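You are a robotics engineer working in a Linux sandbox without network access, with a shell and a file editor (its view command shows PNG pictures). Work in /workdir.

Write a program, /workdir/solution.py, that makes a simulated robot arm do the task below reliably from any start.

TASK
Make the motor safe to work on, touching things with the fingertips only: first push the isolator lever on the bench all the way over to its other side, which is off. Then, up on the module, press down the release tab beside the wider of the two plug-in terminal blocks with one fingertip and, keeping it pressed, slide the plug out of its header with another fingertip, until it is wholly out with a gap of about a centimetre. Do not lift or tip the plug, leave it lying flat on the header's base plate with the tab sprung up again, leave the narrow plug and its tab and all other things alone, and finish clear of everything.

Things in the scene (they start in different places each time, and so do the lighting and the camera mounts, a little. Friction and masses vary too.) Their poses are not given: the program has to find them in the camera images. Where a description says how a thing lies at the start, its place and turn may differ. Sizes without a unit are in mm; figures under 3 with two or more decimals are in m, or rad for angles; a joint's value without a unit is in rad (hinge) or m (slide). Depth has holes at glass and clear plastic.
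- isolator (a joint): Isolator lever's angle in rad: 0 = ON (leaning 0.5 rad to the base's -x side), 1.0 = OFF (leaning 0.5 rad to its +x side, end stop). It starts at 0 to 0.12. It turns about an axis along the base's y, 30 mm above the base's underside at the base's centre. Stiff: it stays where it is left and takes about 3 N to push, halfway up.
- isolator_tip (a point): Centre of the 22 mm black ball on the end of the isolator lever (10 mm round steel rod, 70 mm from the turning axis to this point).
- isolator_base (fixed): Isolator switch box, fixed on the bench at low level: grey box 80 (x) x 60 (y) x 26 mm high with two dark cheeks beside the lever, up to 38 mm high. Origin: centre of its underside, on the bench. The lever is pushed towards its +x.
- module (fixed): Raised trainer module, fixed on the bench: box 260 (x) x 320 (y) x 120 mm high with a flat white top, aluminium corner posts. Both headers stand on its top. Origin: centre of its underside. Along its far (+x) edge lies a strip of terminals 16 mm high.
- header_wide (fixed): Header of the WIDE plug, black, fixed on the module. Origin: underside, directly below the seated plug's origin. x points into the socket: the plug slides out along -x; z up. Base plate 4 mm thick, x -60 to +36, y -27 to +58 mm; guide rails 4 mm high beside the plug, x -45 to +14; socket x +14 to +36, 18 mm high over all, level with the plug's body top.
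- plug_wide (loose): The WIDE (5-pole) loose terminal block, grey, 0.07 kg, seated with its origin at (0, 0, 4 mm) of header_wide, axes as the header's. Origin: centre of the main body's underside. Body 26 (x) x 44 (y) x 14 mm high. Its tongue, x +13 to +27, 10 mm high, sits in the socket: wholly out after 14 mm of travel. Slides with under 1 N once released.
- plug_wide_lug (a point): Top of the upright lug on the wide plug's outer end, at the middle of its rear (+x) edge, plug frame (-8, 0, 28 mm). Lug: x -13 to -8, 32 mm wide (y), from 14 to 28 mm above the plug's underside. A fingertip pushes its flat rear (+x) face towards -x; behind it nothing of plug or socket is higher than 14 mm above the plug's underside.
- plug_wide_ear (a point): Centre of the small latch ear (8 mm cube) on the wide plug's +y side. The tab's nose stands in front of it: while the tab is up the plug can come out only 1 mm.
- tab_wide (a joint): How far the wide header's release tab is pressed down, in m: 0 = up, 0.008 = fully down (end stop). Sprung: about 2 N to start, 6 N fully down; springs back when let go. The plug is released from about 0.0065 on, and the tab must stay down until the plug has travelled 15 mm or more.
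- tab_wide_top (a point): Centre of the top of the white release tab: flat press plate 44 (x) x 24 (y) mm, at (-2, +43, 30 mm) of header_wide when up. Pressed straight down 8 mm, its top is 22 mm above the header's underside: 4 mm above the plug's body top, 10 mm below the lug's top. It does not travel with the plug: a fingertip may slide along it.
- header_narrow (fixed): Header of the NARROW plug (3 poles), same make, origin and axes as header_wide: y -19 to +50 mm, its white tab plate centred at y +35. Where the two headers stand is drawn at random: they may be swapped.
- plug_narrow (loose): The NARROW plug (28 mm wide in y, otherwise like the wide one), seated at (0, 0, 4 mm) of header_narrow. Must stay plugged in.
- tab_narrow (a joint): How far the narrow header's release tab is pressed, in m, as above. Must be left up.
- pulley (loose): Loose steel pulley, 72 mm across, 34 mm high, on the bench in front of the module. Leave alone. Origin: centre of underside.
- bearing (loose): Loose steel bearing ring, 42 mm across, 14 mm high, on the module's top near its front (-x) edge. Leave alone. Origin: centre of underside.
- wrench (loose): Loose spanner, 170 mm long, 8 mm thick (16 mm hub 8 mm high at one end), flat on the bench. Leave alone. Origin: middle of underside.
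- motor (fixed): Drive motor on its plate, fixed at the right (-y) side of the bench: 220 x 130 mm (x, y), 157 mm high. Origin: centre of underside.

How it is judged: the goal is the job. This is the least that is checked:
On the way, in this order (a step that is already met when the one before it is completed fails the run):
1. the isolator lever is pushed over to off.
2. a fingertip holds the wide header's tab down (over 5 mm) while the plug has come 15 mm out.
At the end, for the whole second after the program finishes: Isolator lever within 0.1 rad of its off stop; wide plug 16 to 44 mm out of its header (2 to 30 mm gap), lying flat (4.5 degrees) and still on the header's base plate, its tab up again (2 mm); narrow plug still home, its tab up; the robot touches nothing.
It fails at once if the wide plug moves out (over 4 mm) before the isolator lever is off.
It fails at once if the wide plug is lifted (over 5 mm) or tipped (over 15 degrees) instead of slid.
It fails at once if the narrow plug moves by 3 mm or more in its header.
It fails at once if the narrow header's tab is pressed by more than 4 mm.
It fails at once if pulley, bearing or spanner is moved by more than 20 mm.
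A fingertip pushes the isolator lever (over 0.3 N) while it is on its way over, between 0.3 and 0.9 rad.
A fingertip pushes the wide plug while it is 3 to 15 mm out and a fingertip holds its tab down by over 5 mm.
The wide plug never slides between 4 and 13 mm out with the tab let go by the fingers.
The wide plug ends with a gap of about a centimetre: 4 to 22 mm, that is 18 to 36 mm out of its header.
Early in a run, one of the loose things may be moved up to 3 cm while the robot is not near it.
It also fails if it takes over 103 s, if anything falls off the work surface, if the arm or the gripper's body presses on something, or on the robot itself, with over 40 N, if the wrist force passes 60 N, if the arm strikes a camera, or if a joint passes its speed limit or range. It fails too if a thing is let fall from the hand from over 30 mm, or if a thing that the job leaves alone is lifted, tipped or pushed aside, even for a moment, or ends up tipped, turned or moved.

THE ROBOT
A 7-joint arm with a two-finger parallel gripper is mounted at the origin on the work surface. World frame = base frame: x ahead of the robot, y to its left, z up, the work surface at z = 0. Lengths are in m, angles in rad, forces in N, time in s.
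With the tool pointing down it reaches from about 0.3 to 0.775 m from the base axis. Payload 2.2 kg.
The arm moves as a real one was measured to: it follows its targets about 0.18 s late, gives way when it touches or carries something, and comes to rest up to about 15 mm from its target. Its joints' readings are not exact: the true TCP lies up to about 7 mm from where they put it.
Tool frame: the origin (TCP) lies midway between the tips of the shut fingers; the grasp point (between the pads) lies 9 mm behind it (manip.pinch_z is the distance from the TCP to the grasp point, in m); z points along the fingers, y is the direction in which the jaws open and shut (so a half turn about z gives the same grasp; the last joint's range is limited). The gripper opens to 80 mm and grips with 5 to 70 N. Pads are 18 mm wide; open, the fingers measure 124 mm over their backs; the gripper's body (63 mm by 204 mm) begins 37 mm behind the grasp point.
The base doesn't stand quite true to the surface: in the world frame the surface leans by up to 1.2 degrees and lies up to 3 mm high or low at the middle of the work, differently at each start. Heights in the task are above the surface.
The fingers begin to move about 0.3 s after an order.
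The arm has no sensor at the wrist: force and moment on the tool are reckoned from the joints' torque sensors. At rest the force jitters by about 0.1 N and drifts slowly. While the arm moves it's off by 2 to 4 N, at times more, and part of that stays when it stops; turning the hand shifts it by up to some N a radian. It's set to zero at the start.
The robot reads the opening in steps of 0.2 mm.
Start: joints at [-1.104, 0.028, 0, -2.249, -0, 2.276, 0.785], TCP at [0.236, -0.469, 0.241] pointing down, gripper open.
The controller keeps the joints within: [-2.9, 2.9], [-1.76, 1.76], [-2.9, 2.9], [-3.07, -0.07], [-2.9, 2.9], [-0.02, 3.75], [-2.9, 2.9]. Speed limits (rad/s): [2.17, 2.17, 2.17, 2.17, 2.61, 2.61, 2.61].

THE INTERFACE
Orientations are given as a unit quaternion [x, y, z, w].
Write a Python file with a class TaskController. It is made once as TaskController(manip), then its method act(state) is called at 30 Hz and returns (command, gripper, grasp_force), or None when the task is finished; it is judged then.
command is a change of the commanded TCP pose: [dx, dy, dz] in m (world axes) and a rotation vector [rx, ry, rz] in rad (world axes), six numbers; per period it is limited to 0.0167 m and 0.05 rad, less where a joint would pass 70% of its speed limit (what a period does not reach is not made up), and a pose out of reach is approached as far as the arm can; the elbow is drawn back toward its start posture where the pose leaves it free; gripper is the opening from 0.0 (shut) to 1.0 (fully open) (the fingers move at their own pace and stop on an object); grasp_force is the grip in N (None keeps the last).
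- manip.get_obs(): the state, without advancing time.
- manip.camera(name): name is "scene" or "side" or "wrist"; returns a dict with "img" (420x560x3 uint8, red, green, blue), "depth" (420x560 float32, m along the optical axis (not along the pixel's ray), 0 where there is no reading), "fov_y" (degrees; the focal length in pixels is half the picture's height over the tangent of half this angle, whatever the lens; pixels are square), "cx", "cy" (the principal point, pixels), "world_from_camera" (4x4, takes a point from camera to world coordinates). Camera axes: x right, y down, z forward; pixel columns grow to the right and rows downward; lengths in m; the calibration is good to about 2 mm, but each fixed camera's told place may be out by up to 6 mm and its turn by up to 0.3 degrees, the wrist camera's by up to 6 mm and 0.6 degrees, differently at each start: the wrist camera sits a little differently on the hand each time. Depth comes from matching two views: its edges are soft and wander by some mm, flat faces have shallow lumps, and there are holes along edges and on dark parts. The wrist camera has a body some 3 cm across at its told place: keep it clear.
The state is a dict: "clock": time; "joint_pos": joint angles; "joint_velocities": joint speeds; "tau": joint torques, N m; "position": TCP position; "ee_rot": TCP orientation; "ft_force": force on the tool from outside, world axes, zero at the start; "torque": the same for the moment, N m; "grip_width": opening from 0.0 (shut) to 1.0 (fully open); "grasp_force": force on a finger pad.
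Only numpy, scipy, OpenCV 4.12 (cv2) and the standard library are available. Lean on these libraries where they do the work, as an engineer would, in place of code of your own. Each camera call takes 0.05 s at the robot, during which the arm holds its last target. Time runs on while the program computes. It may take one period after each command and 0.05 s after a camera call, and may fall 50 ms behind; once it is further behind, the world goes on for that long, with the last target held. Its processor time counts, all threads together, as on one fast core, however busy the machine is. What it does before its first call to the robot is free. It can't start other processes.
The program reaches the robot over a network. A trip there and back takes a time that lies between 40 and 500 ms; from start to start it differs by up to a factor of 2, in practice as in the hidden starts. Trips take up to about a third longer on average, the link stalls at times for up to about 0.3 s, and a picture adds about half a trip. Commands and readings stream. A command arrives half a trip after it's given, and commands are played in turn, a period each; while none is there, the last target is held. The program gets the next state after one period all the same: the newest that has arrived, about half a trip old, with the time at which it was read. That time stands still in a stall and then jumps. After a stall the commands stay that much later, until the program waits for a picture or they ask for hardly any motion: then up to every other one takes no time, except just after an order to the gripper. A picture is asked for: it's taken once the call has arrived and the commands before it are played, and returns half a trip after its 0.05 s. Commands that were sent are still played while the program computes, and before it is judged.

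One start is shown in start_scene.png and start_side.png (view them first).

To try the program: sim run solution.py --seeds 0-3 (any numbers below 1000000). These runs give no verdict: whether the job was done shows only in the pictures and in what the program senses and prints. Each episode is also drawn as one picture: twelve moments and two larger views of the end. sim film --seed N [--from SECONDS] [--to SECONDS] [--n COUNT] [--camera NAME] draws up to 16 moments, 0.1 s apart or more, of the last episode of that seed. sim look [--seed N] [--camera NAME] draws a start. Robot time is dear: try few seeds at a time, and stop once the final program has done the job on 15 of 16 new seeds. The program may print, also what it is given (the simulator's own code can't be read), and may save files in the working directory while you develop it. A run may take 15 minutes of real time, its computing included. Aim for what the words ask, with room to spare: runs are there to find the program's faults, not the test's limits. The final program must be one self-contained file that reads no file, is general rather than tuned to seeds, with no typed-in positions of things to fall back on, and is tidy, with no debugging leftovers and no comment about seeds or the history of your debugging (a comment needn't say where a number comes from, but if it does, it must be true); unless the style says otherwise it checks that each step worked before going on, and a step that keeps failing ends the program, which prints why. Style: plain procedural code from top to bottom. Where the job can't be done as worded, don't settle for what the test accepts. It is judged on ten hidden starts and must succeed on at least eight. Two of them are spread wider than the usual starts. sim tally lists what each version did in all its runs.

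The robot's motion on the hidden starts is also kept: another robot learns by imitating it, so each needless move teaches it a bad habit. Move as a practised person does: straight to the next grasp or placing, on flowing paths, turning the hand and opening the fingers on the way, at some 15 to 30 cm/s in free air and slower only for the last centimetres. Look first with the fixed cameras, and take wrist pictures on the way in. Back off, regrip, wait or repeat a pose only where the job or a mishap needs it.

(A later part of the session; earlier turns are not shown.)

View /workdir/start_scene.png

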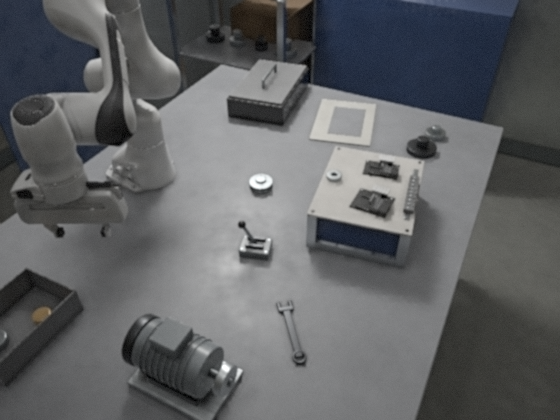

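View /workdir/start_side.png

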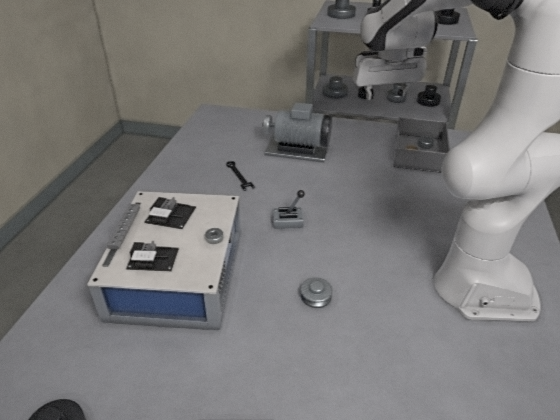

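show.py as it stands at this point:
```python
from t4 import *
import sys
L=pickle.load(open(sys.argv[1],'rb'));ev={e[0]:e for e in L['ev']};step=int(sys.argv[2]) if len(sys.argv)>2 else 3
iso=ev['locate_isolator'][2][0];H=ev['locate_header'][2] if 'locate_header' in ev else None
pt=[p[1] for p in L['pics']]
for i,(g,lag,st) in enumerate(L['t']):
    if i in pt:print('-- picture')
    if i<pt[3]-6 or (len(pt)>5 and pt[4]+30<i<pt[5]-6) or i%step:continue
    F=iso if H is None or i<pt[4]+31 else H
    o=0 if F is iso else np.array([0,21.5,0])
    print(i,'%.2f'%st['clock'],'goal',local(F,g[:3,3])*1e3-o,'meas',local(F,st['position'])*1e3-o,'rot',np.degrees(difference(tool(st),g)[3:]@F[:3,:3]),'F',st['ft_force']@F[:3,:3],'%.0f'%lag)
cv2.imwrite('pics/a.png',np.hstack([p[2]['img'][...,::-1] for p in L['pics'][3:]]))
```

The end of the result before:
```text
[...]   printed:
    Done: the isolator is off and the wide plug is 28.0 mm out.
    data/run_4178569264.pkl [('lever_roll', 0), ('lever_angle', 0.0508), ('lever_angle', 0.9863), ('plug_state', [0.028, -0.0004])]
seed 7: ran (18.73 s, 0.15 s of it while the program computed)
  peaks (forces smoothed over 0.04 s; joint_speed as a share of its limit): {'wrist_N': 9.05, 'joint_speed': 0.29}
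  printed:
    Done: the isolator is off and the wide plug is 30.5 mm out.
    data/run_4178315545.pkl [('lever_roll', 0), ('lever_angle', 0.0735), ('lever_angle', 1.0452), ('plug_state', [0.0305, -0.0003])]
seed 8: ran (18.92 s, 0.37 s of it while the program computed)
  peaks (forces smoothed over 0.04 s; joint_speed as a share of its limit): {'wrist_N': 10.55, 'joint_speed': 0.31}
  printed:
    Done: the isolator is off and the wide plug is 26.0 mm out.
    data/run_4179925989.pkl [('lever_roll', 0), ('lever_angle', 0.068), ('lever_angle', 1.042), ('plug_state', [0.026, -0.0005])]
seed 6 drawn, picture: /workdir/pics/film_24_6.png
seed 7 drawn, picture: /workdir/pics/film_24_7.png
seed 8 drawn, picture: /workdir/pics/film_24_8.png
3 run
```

```bash
cd /workdir; python3 show.py data/run_4178315545.pkl 3 | tail -56; echo; python3 show.py data/run_4178569264.pkl 3 | tail -48; python3 show.py data/run_4179925989.pkl 2 | tail -16; python3 show.py data/run_4178315545.pkl 3 >/dev/null
```

View /workdir/pics/a.png

```text
234 10.58 goal [11.4  5.6 77.4] meas [-25.4 -60.8 101.1] rot [ 1.  -0.5  4. ] F [-2.3  1.1  1. ] 17
-- picture
237 11.32 goal [11.4  5.6 77.3] meas [ 6.6  4.5 77. ] rot [ 0.8 -0.   0.6] F [-1.7  0.5  0.7] 17
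240 11.37 goal [11.4  5.2 74.8] meas [ 6.9  4.3 77.6] rot [0.8 0.  0.7] F [-1.2 -0.6 -0.1] 17
243 11.37 goal [11.6  3.6 64.7] meas [ 6.9  4.3 77.6] rot [1.1 0.3 1.1] F [-1.2 -0.6 -0.1] 17
246 11.37 goal [11.8  1.4 50.7] meas [ 6.9  4.3 77.6] rot [1.3 0.7 1.6] F [-1.2 -0.6 -0.1] 17
249 11.72 goal [12.   0.2 40.1] meas [ 7.1  4.5 78.3] rot [1.5 0.9 2. ] F [ 0.1 -2.  -0.3] 17
252 11.82 goal [12.  -0.  33.3] meas [ 7.1  4.5 78.3] rot [1.5 1.  2. ] F [ 0.1 -1.7 -0.5] 17
255 11.92 goal [12.   0.  27.3] meas [ 7.1  4.5 78.2] rot [1.5 1.  2. ] F [ 0.2 -1.6 -0.3] 17
258 12.02 goal [12.  -0.  21.3] meas [ 7.2  4.1 78.1] rot [1.4 1.  2. ] F [ 0.2 -1.3 -1. ] 17
261 12.12 goal [12.  -0.  15.3] meas [ 7.3  3.4 77.2] rot [1.2 1.  2. ] F [ 0.  -0.4  0. ] 17
264 12.22 goal [12.   0.  10.2] meas [ 7.2  2.1 72.9] rot [0.9 1.1 1.7] F [-0.9  1.   0.9] 17
267 12.32 goal [12.  -0.   8.2] meas [ 9.   0.8 62.8] rot [0.7 1.  1.2] F [-3.4  0.5  2.7] 17
270 12.43 goal [12.  0.  8.] meas [10.8 -0.  50.3] rot [0.5 0.9 0.9] F [-2.5  1.9  1.1] 17
273 12.53 goal [ 8.5 -0.   8. ] meas [11.7 -0.5 38.8] rot [0.4 0.9 0.7] F [-2.7  2.   1.4] 17
276 12.61 goal [5. 0. 8.] meas [12.2 -0.6 31.7] rot [0.3 0.9 0.7] F [-1.5  2.8  0.3] 17
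279 12.70 goal [1.5 0.  8. ] meas [12.4 -0.5 26.4] rot [0.2 0.8 0.7] F [-2.6  1.8  4.6] 17
282 12.82 goal [-2. -0.  8.] meas [12.3 -0.5 23.9] rot [0.1 0.8 0.8] F [-3.8  1.6  5.6] 17
285 12.91 goal [-5.5  0.   8. ] meas [12.3 -0.5 23. ] rot [-0.   0.7  0.8] F [-3.9  2.6  6.3] 17
288 13.00 goal [-9. -0.  8.] meas [12.3 -0.5 21.9] rot [-0.1  0.6  0.8] F [-5.   2.1  6.5] 17
291 13.12 goal [-12.5   0.    8. ] meas [12.3 -0.4 21.2] rot [-0.2  0.6  0.9] F [-5.6  1.5  8.2] 17
294 13.22 goal [-16.   0.   8.] meas [12.3 -0.4 20.9] rot [-0.3  0.5  0.9] F [-4.6  0.5  9.1] 17
297 13.32 goal [-19.5  -0.    8. ] meas [12.2 -0.4 20.9] rot [-0.3  0.3  0.9] F [-3.3 -0.2 10.1] 17
300 13.42 goal [-23.   0.   8.] meas [12.1 -0.3 20.9] rot [-0.3 -0.1  1. ] F [-1.7  0.4  9.7] 17
303 13.48 goal [-26.5  -0.    8. ] meas [12.  -0.3 20.9] rot [-0.3 -0.4  0.9] F [-0.2  0.8  9.3] 17
306 13.60 goal [-30.  -0.   8.] meas [11.9 -0.2 20.9] rot [-0.2 -0.9  0.9] F [2.  0.3 8.3] 17
309 13.72 goal [-33.5   0.    8. ] meas [11.7 -0.2 20.9] rot [-0.2 -1.5  0.8] F [2.8 0.8 7.4] 17
312 13.82 goal [-37.  -0.   8.] meas [10.7 -0.1 20.9] rot [-0.1 -1.8  0.7] F [4.5 0.9 8.3] 17
315 13.92 goal [-40.5  -0.    8. ] meas [ 8.5  0.1 21. ] rot [-0.  -1.9  0.7] F [3.4 0.9 6.6] 17
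318 14.02 goal [-44.   0.   8.] meas [ 5.5  0.4 21. ] rot [-0.  -1.9  0.7] F [5.4 1.8 6. ] 17
321 14.12 goal [-46.9   0.    8. ] meas [ 2.2  0.6 21.1] rot [-0.  -1.9  0.7] F [3.8 0.4 5.7] 17
324 14.21 goal [-48.8   0.    8. ] meas [-0.9  0.8 21.1] rot [-0.  -1.9  0.7] F [ 1.5 -0.7  6.6] 17
327 14.32 goal [-50.1   0.    8. ] meas [-4.5  0.9 21.1] rot [-0.  -1.9  0.7] F [3.6 0.1 7.8] 17
330 14.42 goal [-51.  -0.   8.] meas [-7.8  1.1 21.2] rot [-0.  -1.9  0.7] F [3.9 0.7 6.5] 17
333 14.52 goal [-51.7   0.    8. ] meas [-11.2   1.2  21.2] rot [-0.  -1.9  0.7] F [3.4 1.4 6.7] 17
336 14.60 goal [-52.2  -0.    8. ] meas [-14.    1.2  21.2] rot [-0.  -1.9  0.7] F [2.5 1.2 4.7] 17
339 14.72 goal [-52.3   0.    8. ] meas [-18.1   1.3  21.3] rot [-0.  -1.9  0.7] F [ 4.5 -0.1  5.7] 17
342 14.82 goal [-52.3  -0.    8. ] meas [-21.4   1.3  21.3] rot [-0.  -1.9  0.7] F [ 3.8 -0.6  7.4] 17
345 14.93 goal [-49.7   0.    8.5] meas [-24.6   1.3  21.2] rot [-0.1 -1.8  0.7] F [4.8 0.  6.2] 17
348 15.03 goal [-39.8   0.   10.6] meas [-26.7   1.3  21.1] rot [-0.1 -1.8  0.7] F [3.7 0.4 5.8] 17
351 15.11 goal [-25.4   0.   13.5] meas [-28.    1.2  21.1] rot [-0.1 -1.8  0.7] F [4.2 0.6 6.7] 17
354 15.22 goal [-13.1  -0.   17.4] meas [-29.5   1.2  21. ] rot [-0.1 -1.8  0.7] F [3.  0.4 5.9] 17
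357 15.30 goal [-7.6 -0.  24. ] meas [-30.5   1.2  20.9] rot [-0.1 -1.7  0.7] F [2.9 0.2 6.5] 17
360 15.40 goal [-6.5 -0.  35.8] meas [-31.4   1.2  20.6] rot [-0.1 -1.7  0.8] F [ 3.1 -0.2  6.5] 17
363 15.50 goal [-6.3 -0.  53.9] meas [-31.3   1.2  20.6] rot [-0.1 -1.7  0.7] F [2.5 0.2 6.4] 17
366 15.62 goal [-6.3 -0.  73.4] meas [-31.3   1.1  20.6] rot [-0.1 -1.7  0.7] F [1.6 1.  6.2] 17
369 15.70 goal [-6.3  0.  86.7] meas [-30.9   1.   21. ] rot [-0.1 -1.8  0.6] F [-1.8  1.1  6.1] 17
372 15.82 goal [-6.3  0.  89.9] meas [-30.1   0.9  23.3] rot [-0.1 -1.3  0.4] F [-8.1  4.   4.3] 17
375 15.91 goal [-6.3 -0.  90. ] meas [-28.7   0.7  26. ] rot [-0.4 -0.5  0.3] F [-6.1  3.8  3.9] 17
378 16.02 goal [-6.3 -0.  90. ] meas [-21.1  -0.7  30.9] rot [-0.6 -0.5 -0. ] F [-3.1  0.9 -0.6] 17
381 16.12 goal [-6.3 -0.  90. ] meas [-15.4  -2.4  35.5] rot [-0.7 -0.6 -0.3] F [-4.   3.6 -1.1] 17
384 16.21 goal [-6.3 -0.  90. ] meas [-11.2  -3.   43.5] rot [-0.9 -0.6 -0.5] F [-1.9  1.1 -1.7] 18
387 16.32 goal [-6.3 -0.  90. ] meas [-7.  -2.3 59.5] rot [-0.9 -0.7 -0.6] F [-1.7  0.8 -0.4] 19
390 16.38 goal [-6.3 -0.  90. ] meas [-5.8 -2.1 68.9] rot [-0.9 -0.7 -0.6] F [-1.9  2.5  0.4] 20
393 16.52 goal [-6.3 -0.  90. ] meas [-4.9 -2.1 85.7] rot [-0.9 -0.8 -0.7] F [-3.3  2.3  0.5] 20
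396 16.62 goal [-6.3 -0.  90. ] meas [-5.2 -2.2 90.3] rot [-0.9 -0.8 -0.7] F [-4.3  0.8 -0. ] 20

225 10.90 goal [12.  -0.  21.6] meas [13.1 -2.  77. ] rot [-0.2  0.9 -1.1] F [-7.4 -2.6  1.2] 16
228 10.98 goal [12.   0.  15.6] meas [13.1 -0.6 69.1] rot [ 0.1  0.8 -1. ] F [-6.  -2.   0.8] 16
231 11.09 goal [12.  -0.  10.4] meas [12.6  1.  55. ] rot [ 0.3  0.7 -0.9] F [-6.1 -1.8  0.5] 16
234 11.19 goal [12.  -0.   8.2] meas [12.4  1.7 42.8] rot [ 0.4  0.8 -0.7] F [-3.  -1.4  0.7] 16
237 11.28 goal [12. -0.  8.] meas [12.5  1.8 35.1] rot [ 0.5  0.9 -0.7] F [-5.4 -1.4  1.9] 16
240 11.39 goal [ 8.5 -0.   8. ] meas [13.   1.8 27.5] rot [ 0.5  0.9 -0.6] F [-8.6 -1.6  3.5] 16
243 11.49 goal [5. 0. 8.] meas [12.9  1.9 23.9] rot [ 0.5  0.9 -0.6] F [-7.3 -1.4  5.2] 16
246 11.58 goal [ 1.5 -0.   8. ] meas [12.9  1.9 22.1] rot [ 0.5  0.8 -0.6] F [-6.9 -1.9  5.2] 16
249 11.69 goal [-2. -0.  8.] meas [12.8  1.9 20.7] rot [ 0.4  0.6 -0.5] F [-7.3 -2.7  7. ] 16
252 11.79 goal [-5.5 -0.   8. ] meas [12.8  2.  20.4] rot [ 0.4  0.6 -0.5] F [-9.7 -2.8 12. ] 16
255 11.89 goal [-9. -0.  8.] meas [12.8  2.  20.4] rot [ 0.3  0.6 -0.5] F [-8.9 -2.9 11.2] 16
258 12.00 goal [-12.5  -0.    8. ] meas [12.7  2.  20.4] rot [ 0.3  0.4 -0.4] F [-7.7 -2.3 11. ] 16
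261 12.10 goal [-16.  -0.   8.] meas [12.7  2.  20.5] rot [ 0.3  0.1 -0.4] F [-6.3 -2.9 10.2] 16
264 12.18 goal [-19.5  -0.    8. ] meas [12.6  2.1 20.5] rot [ 0.3 -0.2 -0.4] F [-4.6 -3.3  9.2] 16
267 12.22 goal [-23.  -0.   8.] meas [12.6  2.1 20.5] rot [ 0.3 -0.3 -0.4] F [-4.  -3.2  9.2] 16
270 12.38 goal [-24.2  -0.    8. ] meas [12.4  2.1 20.5] rot [ 0.4 -0.9 -0.3] F [-1.5 -3.9 10.2] 16
273 12.48 goal [-27.7  -0.    8. ] meas [12.2  2.2 20.5] rot [ 0.4 -1.3 -0.3] F [ 0.8 -3.1  9.9] 16
276 12.58 goal [-31.2  -0.    8. ] meas [11.5  2.3 20.5] rot [ 0.4 -1.5 -0.3] F [ 2.4 -2.9  9.2] 16
279 12.69 goal [-34.7   0.    8. ] meas [10.1  2.3 20.6] rot [ 0.4 -1.6 -0.2] F [ 2.  -3.4  6.9] 16
282 12.79 goal [-38.2  -0.    8. ] meas [ 8.2  2.4 20.6] rot [ 0.4 -1.7 -0.1] F [ 2.7 -2.8  7.4] 16
285 12.89 goal [-41.7  -0.    8. ] meas [ 5.7  2.5 20.7] rot [ 0.3 -1.7  0. ] F [2.1 0.2 7.1] 16
288 12.98 goal [-45.1   0.    8. ] meas [ 3.4  2.5 20.8] rot [ 0.3 -1.8  0.1] F [ 2.1 -0.1  6.9] 16
291 13.09 goal [-47.8  -0.    8. ] meas [ 0.7  2.6 20.8] rot [ 0.2 -1.8  0.2] F [ 2.2 -2.   5.5] 16
294 13.18 goal [-50.  -0.   8.] meas [-1.8  2.6 20.9] rot [ 0.1 -1.8  0.3] F [ 3.4 -0.9  6.1] 16
297 13.28 goal [-51.5  -0.    8. ] meas [-4.7  2.5 20.9] rot [ 0.1 -1.9  0.4] F [ 3.3 -2.9  7.5] 16
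300 13.37 goal [-52.7   0.    8. ] meas [-7.3  2.5 21. ] rot [ 0.1 -1.9  0.5] F [ 2.1 -1.6  7.2] 16
303 13.50 goal [-53.5  -0.    8. ] meas [-11.6   2.4  21. ] rot [ 0.  -2.   0.6] F [ 2.6 -1.6  6.1] 16
306 13.57 goal [-54.1  -0.    8. ] meas [-14.1   2.4  21.1] rot [-0.  -2.   0.6] F [ 2.3 -4.2  7.9] 16
309 13.69 goal [-54.3  -0.    8. ] meas [-17.9   2.3  21.1] rot [-0.  -2.   0.6] F [ 2.5 -2.6  7.7] 16
312 13.79 goal [-54.3   0.    8. ] meas [-20.7   2.2  21.1] rot [-0.  -2.   0.6] F [ 1.4 -2.2  8.2] 16
315 13.88 goal [-51.7   0.    8.5] meas [-22.9   2.1  21.1] rot [-0.  -1.9  0.7] F [ 2.4 -2.8  7.8] 16
318 13.99 goal [-41.7  -0.   10.4] meas [-25.2   2.1  21. ] rot [-0.1 -1.9  0.7] F [ 1.9 -1.3  6.6] 16
321 14.09 goal [-27.3  -0.   13.2] meas [-26.6   2.   21. ] rot [-0.1 -1.9  0.7] F [ 1.6 -0.8  6.5] 16
324 14.18 goal [-14.1  -0.   16.6] meas [-27.4   2.   21. ] rot [-0.1 -1.9  0.7] F [ 2.  -1.   6.9] 16
327 14.28 goal [-7.5 -0.  22.6] meas [-28.    2.   20.9] rot [-0.1 -1.9  0.7] F [ 1.6 -0.8  6.3] 16
330 14.39 goal [-6.1 -0.  33.4] meas [-28.4   2.   20.9] rot [-0.1 -1.9  0.7] F [ 2.  -0.1  6.7] 16
333 14.50 goal [-5.8 -0.  50.7] meas [-28.4   1.9  20.9] rot [-0.1 -1.9  0.6] F [1.2 0.7 6.8] 16
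336 14.59 goal [-5.8 -0.  70.5] meas [-28.1   1.9  21.1] rot [-0.1 -1.9  0.6] F [-3.3  1.3  5.6] 16
339 14.70 goal [-5.8 -0.  85.4] meas [-27.7   1.8  22. ] rot [-0.2 -1.7  0.6] F [-8.   0.   5.3] 16
342 14.78 goal [-5.8 -0.  89.9] meas [-26.6   1.6  23.6] rot [-0.4 -1.2  0.5] F [-9.2 -0.1  4.9] 16
345 14.89 goal [-5.8 -0.  90. ] meas [-21.7   0.6  27.4] rot [-0.6 -0.8  0.3] F [-8.8  1.7  4.7] 16
348 14.99 goal [-5.8 -0.  90. ] meas [-15.9  -0.7  32.7] rot [-0.7 -0.8 -0.1] F [-5.  -1.8 -1. ] 16
351 15.09 goal [-5.8 -0.  90. ] meas [-10.   -1.8  40. ] rot [-0.8 -0.7 -0.3] F [-6.  -1.4 -1.4] 17
354 15.20 goal [-5.8 -0.  90. ] meas [-5.2 -2.  52.8] rot [-1.  -0.5 -0.6] F [-4.6 -1.8  0.2] 17
357 15.28 goal [-5.8 -0.  90. ] meas [-3.2 -1.7 64.5] rot [-1.  -0.5 -0.7] F [-6.6 -2.2 -0.4] 18
360 15.39 goal [-5.8 -0.  90. ] meas [-2.3 -1.2 80.5] rot [-1.  -0.6 -0.8] F [-4.4 -0.1  0.3] 19
363 15.49 goal [-5.8 -0.  90. ] meas [-3.  -1.  87.2] rot [-1.  -0.8 -0.8] F [-6.  -1.  -0.4] 19
366 15.58 goal [-5.8 -0.  90. ] meas [-3.4 -0.8 88.5] rot [-1.  -0.8 -0.7] F [-6.2 -1.5 -0. ] 19
352 15.72 goal [-5.6 -0.  78.1] meas [-25.3   0.7  22.8] rot [-0.3 -1.7 -0.7] F [6.8 1.8 3.9] 17
354 15.78 goal [-5.6 -0.  86.3] meas [-25.    0.6  24.3] rot [-0.4 -1.3 -0.7] F [4.  1.9 4.3] 17
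356 15.85 goal [-5.6 -0.  89.5] meas [-23.8   0.3  26.7] rot [-0.6 -0.7 -0.8] F [5.2 0.4 3.3] 17
358 15.92 goal [-5.6 -0.  90. ] meas [-21.   -0.1  29.4] rot [-0.7 -0.5 -0.9] F [5.8 2.6 0.8] 17
360 15.98 goal [-5.6 -0.  90. ] meas [-17.6  -0.9  32.5] rot [-0.7 -0.5 -1. ] F [ 7.9  1.9 -2.5] 17
362 16.05 goal [-5.6 -0.  90. ] meas [-14.3  -1.9  36.5] rot [-0.8 -0.5 -1.1] F [ 7.1  0.6 -2. ] 17
364 16.12 goal [-5.6 -0.  90. ] meas [-11.3  -2.5  42.3] rot [-0.9 -0.5 -1.2] F [ 6.5 -0.4 -1.7] 17
366 16.18 goal [-5.6 -0.  90. ] meas [-8.5 -2.6 50.1] rot [-0.9 -0.5 -1.2] F [ 7.4  1.1 -1.8] 17
368 16.25 goal [-5.6 -0.  90. ] meas [-6.4 -2.3 59.9] rot [-0.9 -0.6 -1.2] F [ 7.  -0.2  0.3] 17
370 16.32 goal [-5.6 -0.  90. ] meas [-5.1 -1.9 70.6] rot [-0.9 -0.6 -1.2] F [ 6.4  0.  -1.1] 18
372 16.38 goal [-5.6 -0.  90. ] meas [-4.6 -1.5 80. ] rot [-0.9 -0.7 -1.2] F [6.8 1.5 1.6] 18
374 16.43 goal [-5.6 -0.  90. ] meas [-4.6 -1.3 85.2] rot [-0.9 -0.7 -1.2] F [7.1 1.6 0.1] 18
376 16.52 goal [-5.6 -0.  90. ] meas [-4.9 -1.  89.7] rot [-0.9 -0.7 -1.2] F [7.5 1.6 0.1] 18
378 16.58 goal [-5.6 -0.  90. ] meas [-5.2 -0.9 90.4] rot [-0.9 -0.7 -1.2] F [ 8.1  1.9 -0.5] 18
380 16.65 goal [-5.6 -0.  90. ] meas [-5.4 -0.9 90.3] rot [-0.9 -0.7 -1.2] F [ 8.9  2.1 -0.9] 18
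382 16.71 goal [-5.6 -0.  90. ] meas [-5.4 -1.  90.2] rot [-0.9 -0.6 -1.2] F [ 9.1  1.7 -0.6] 18
```

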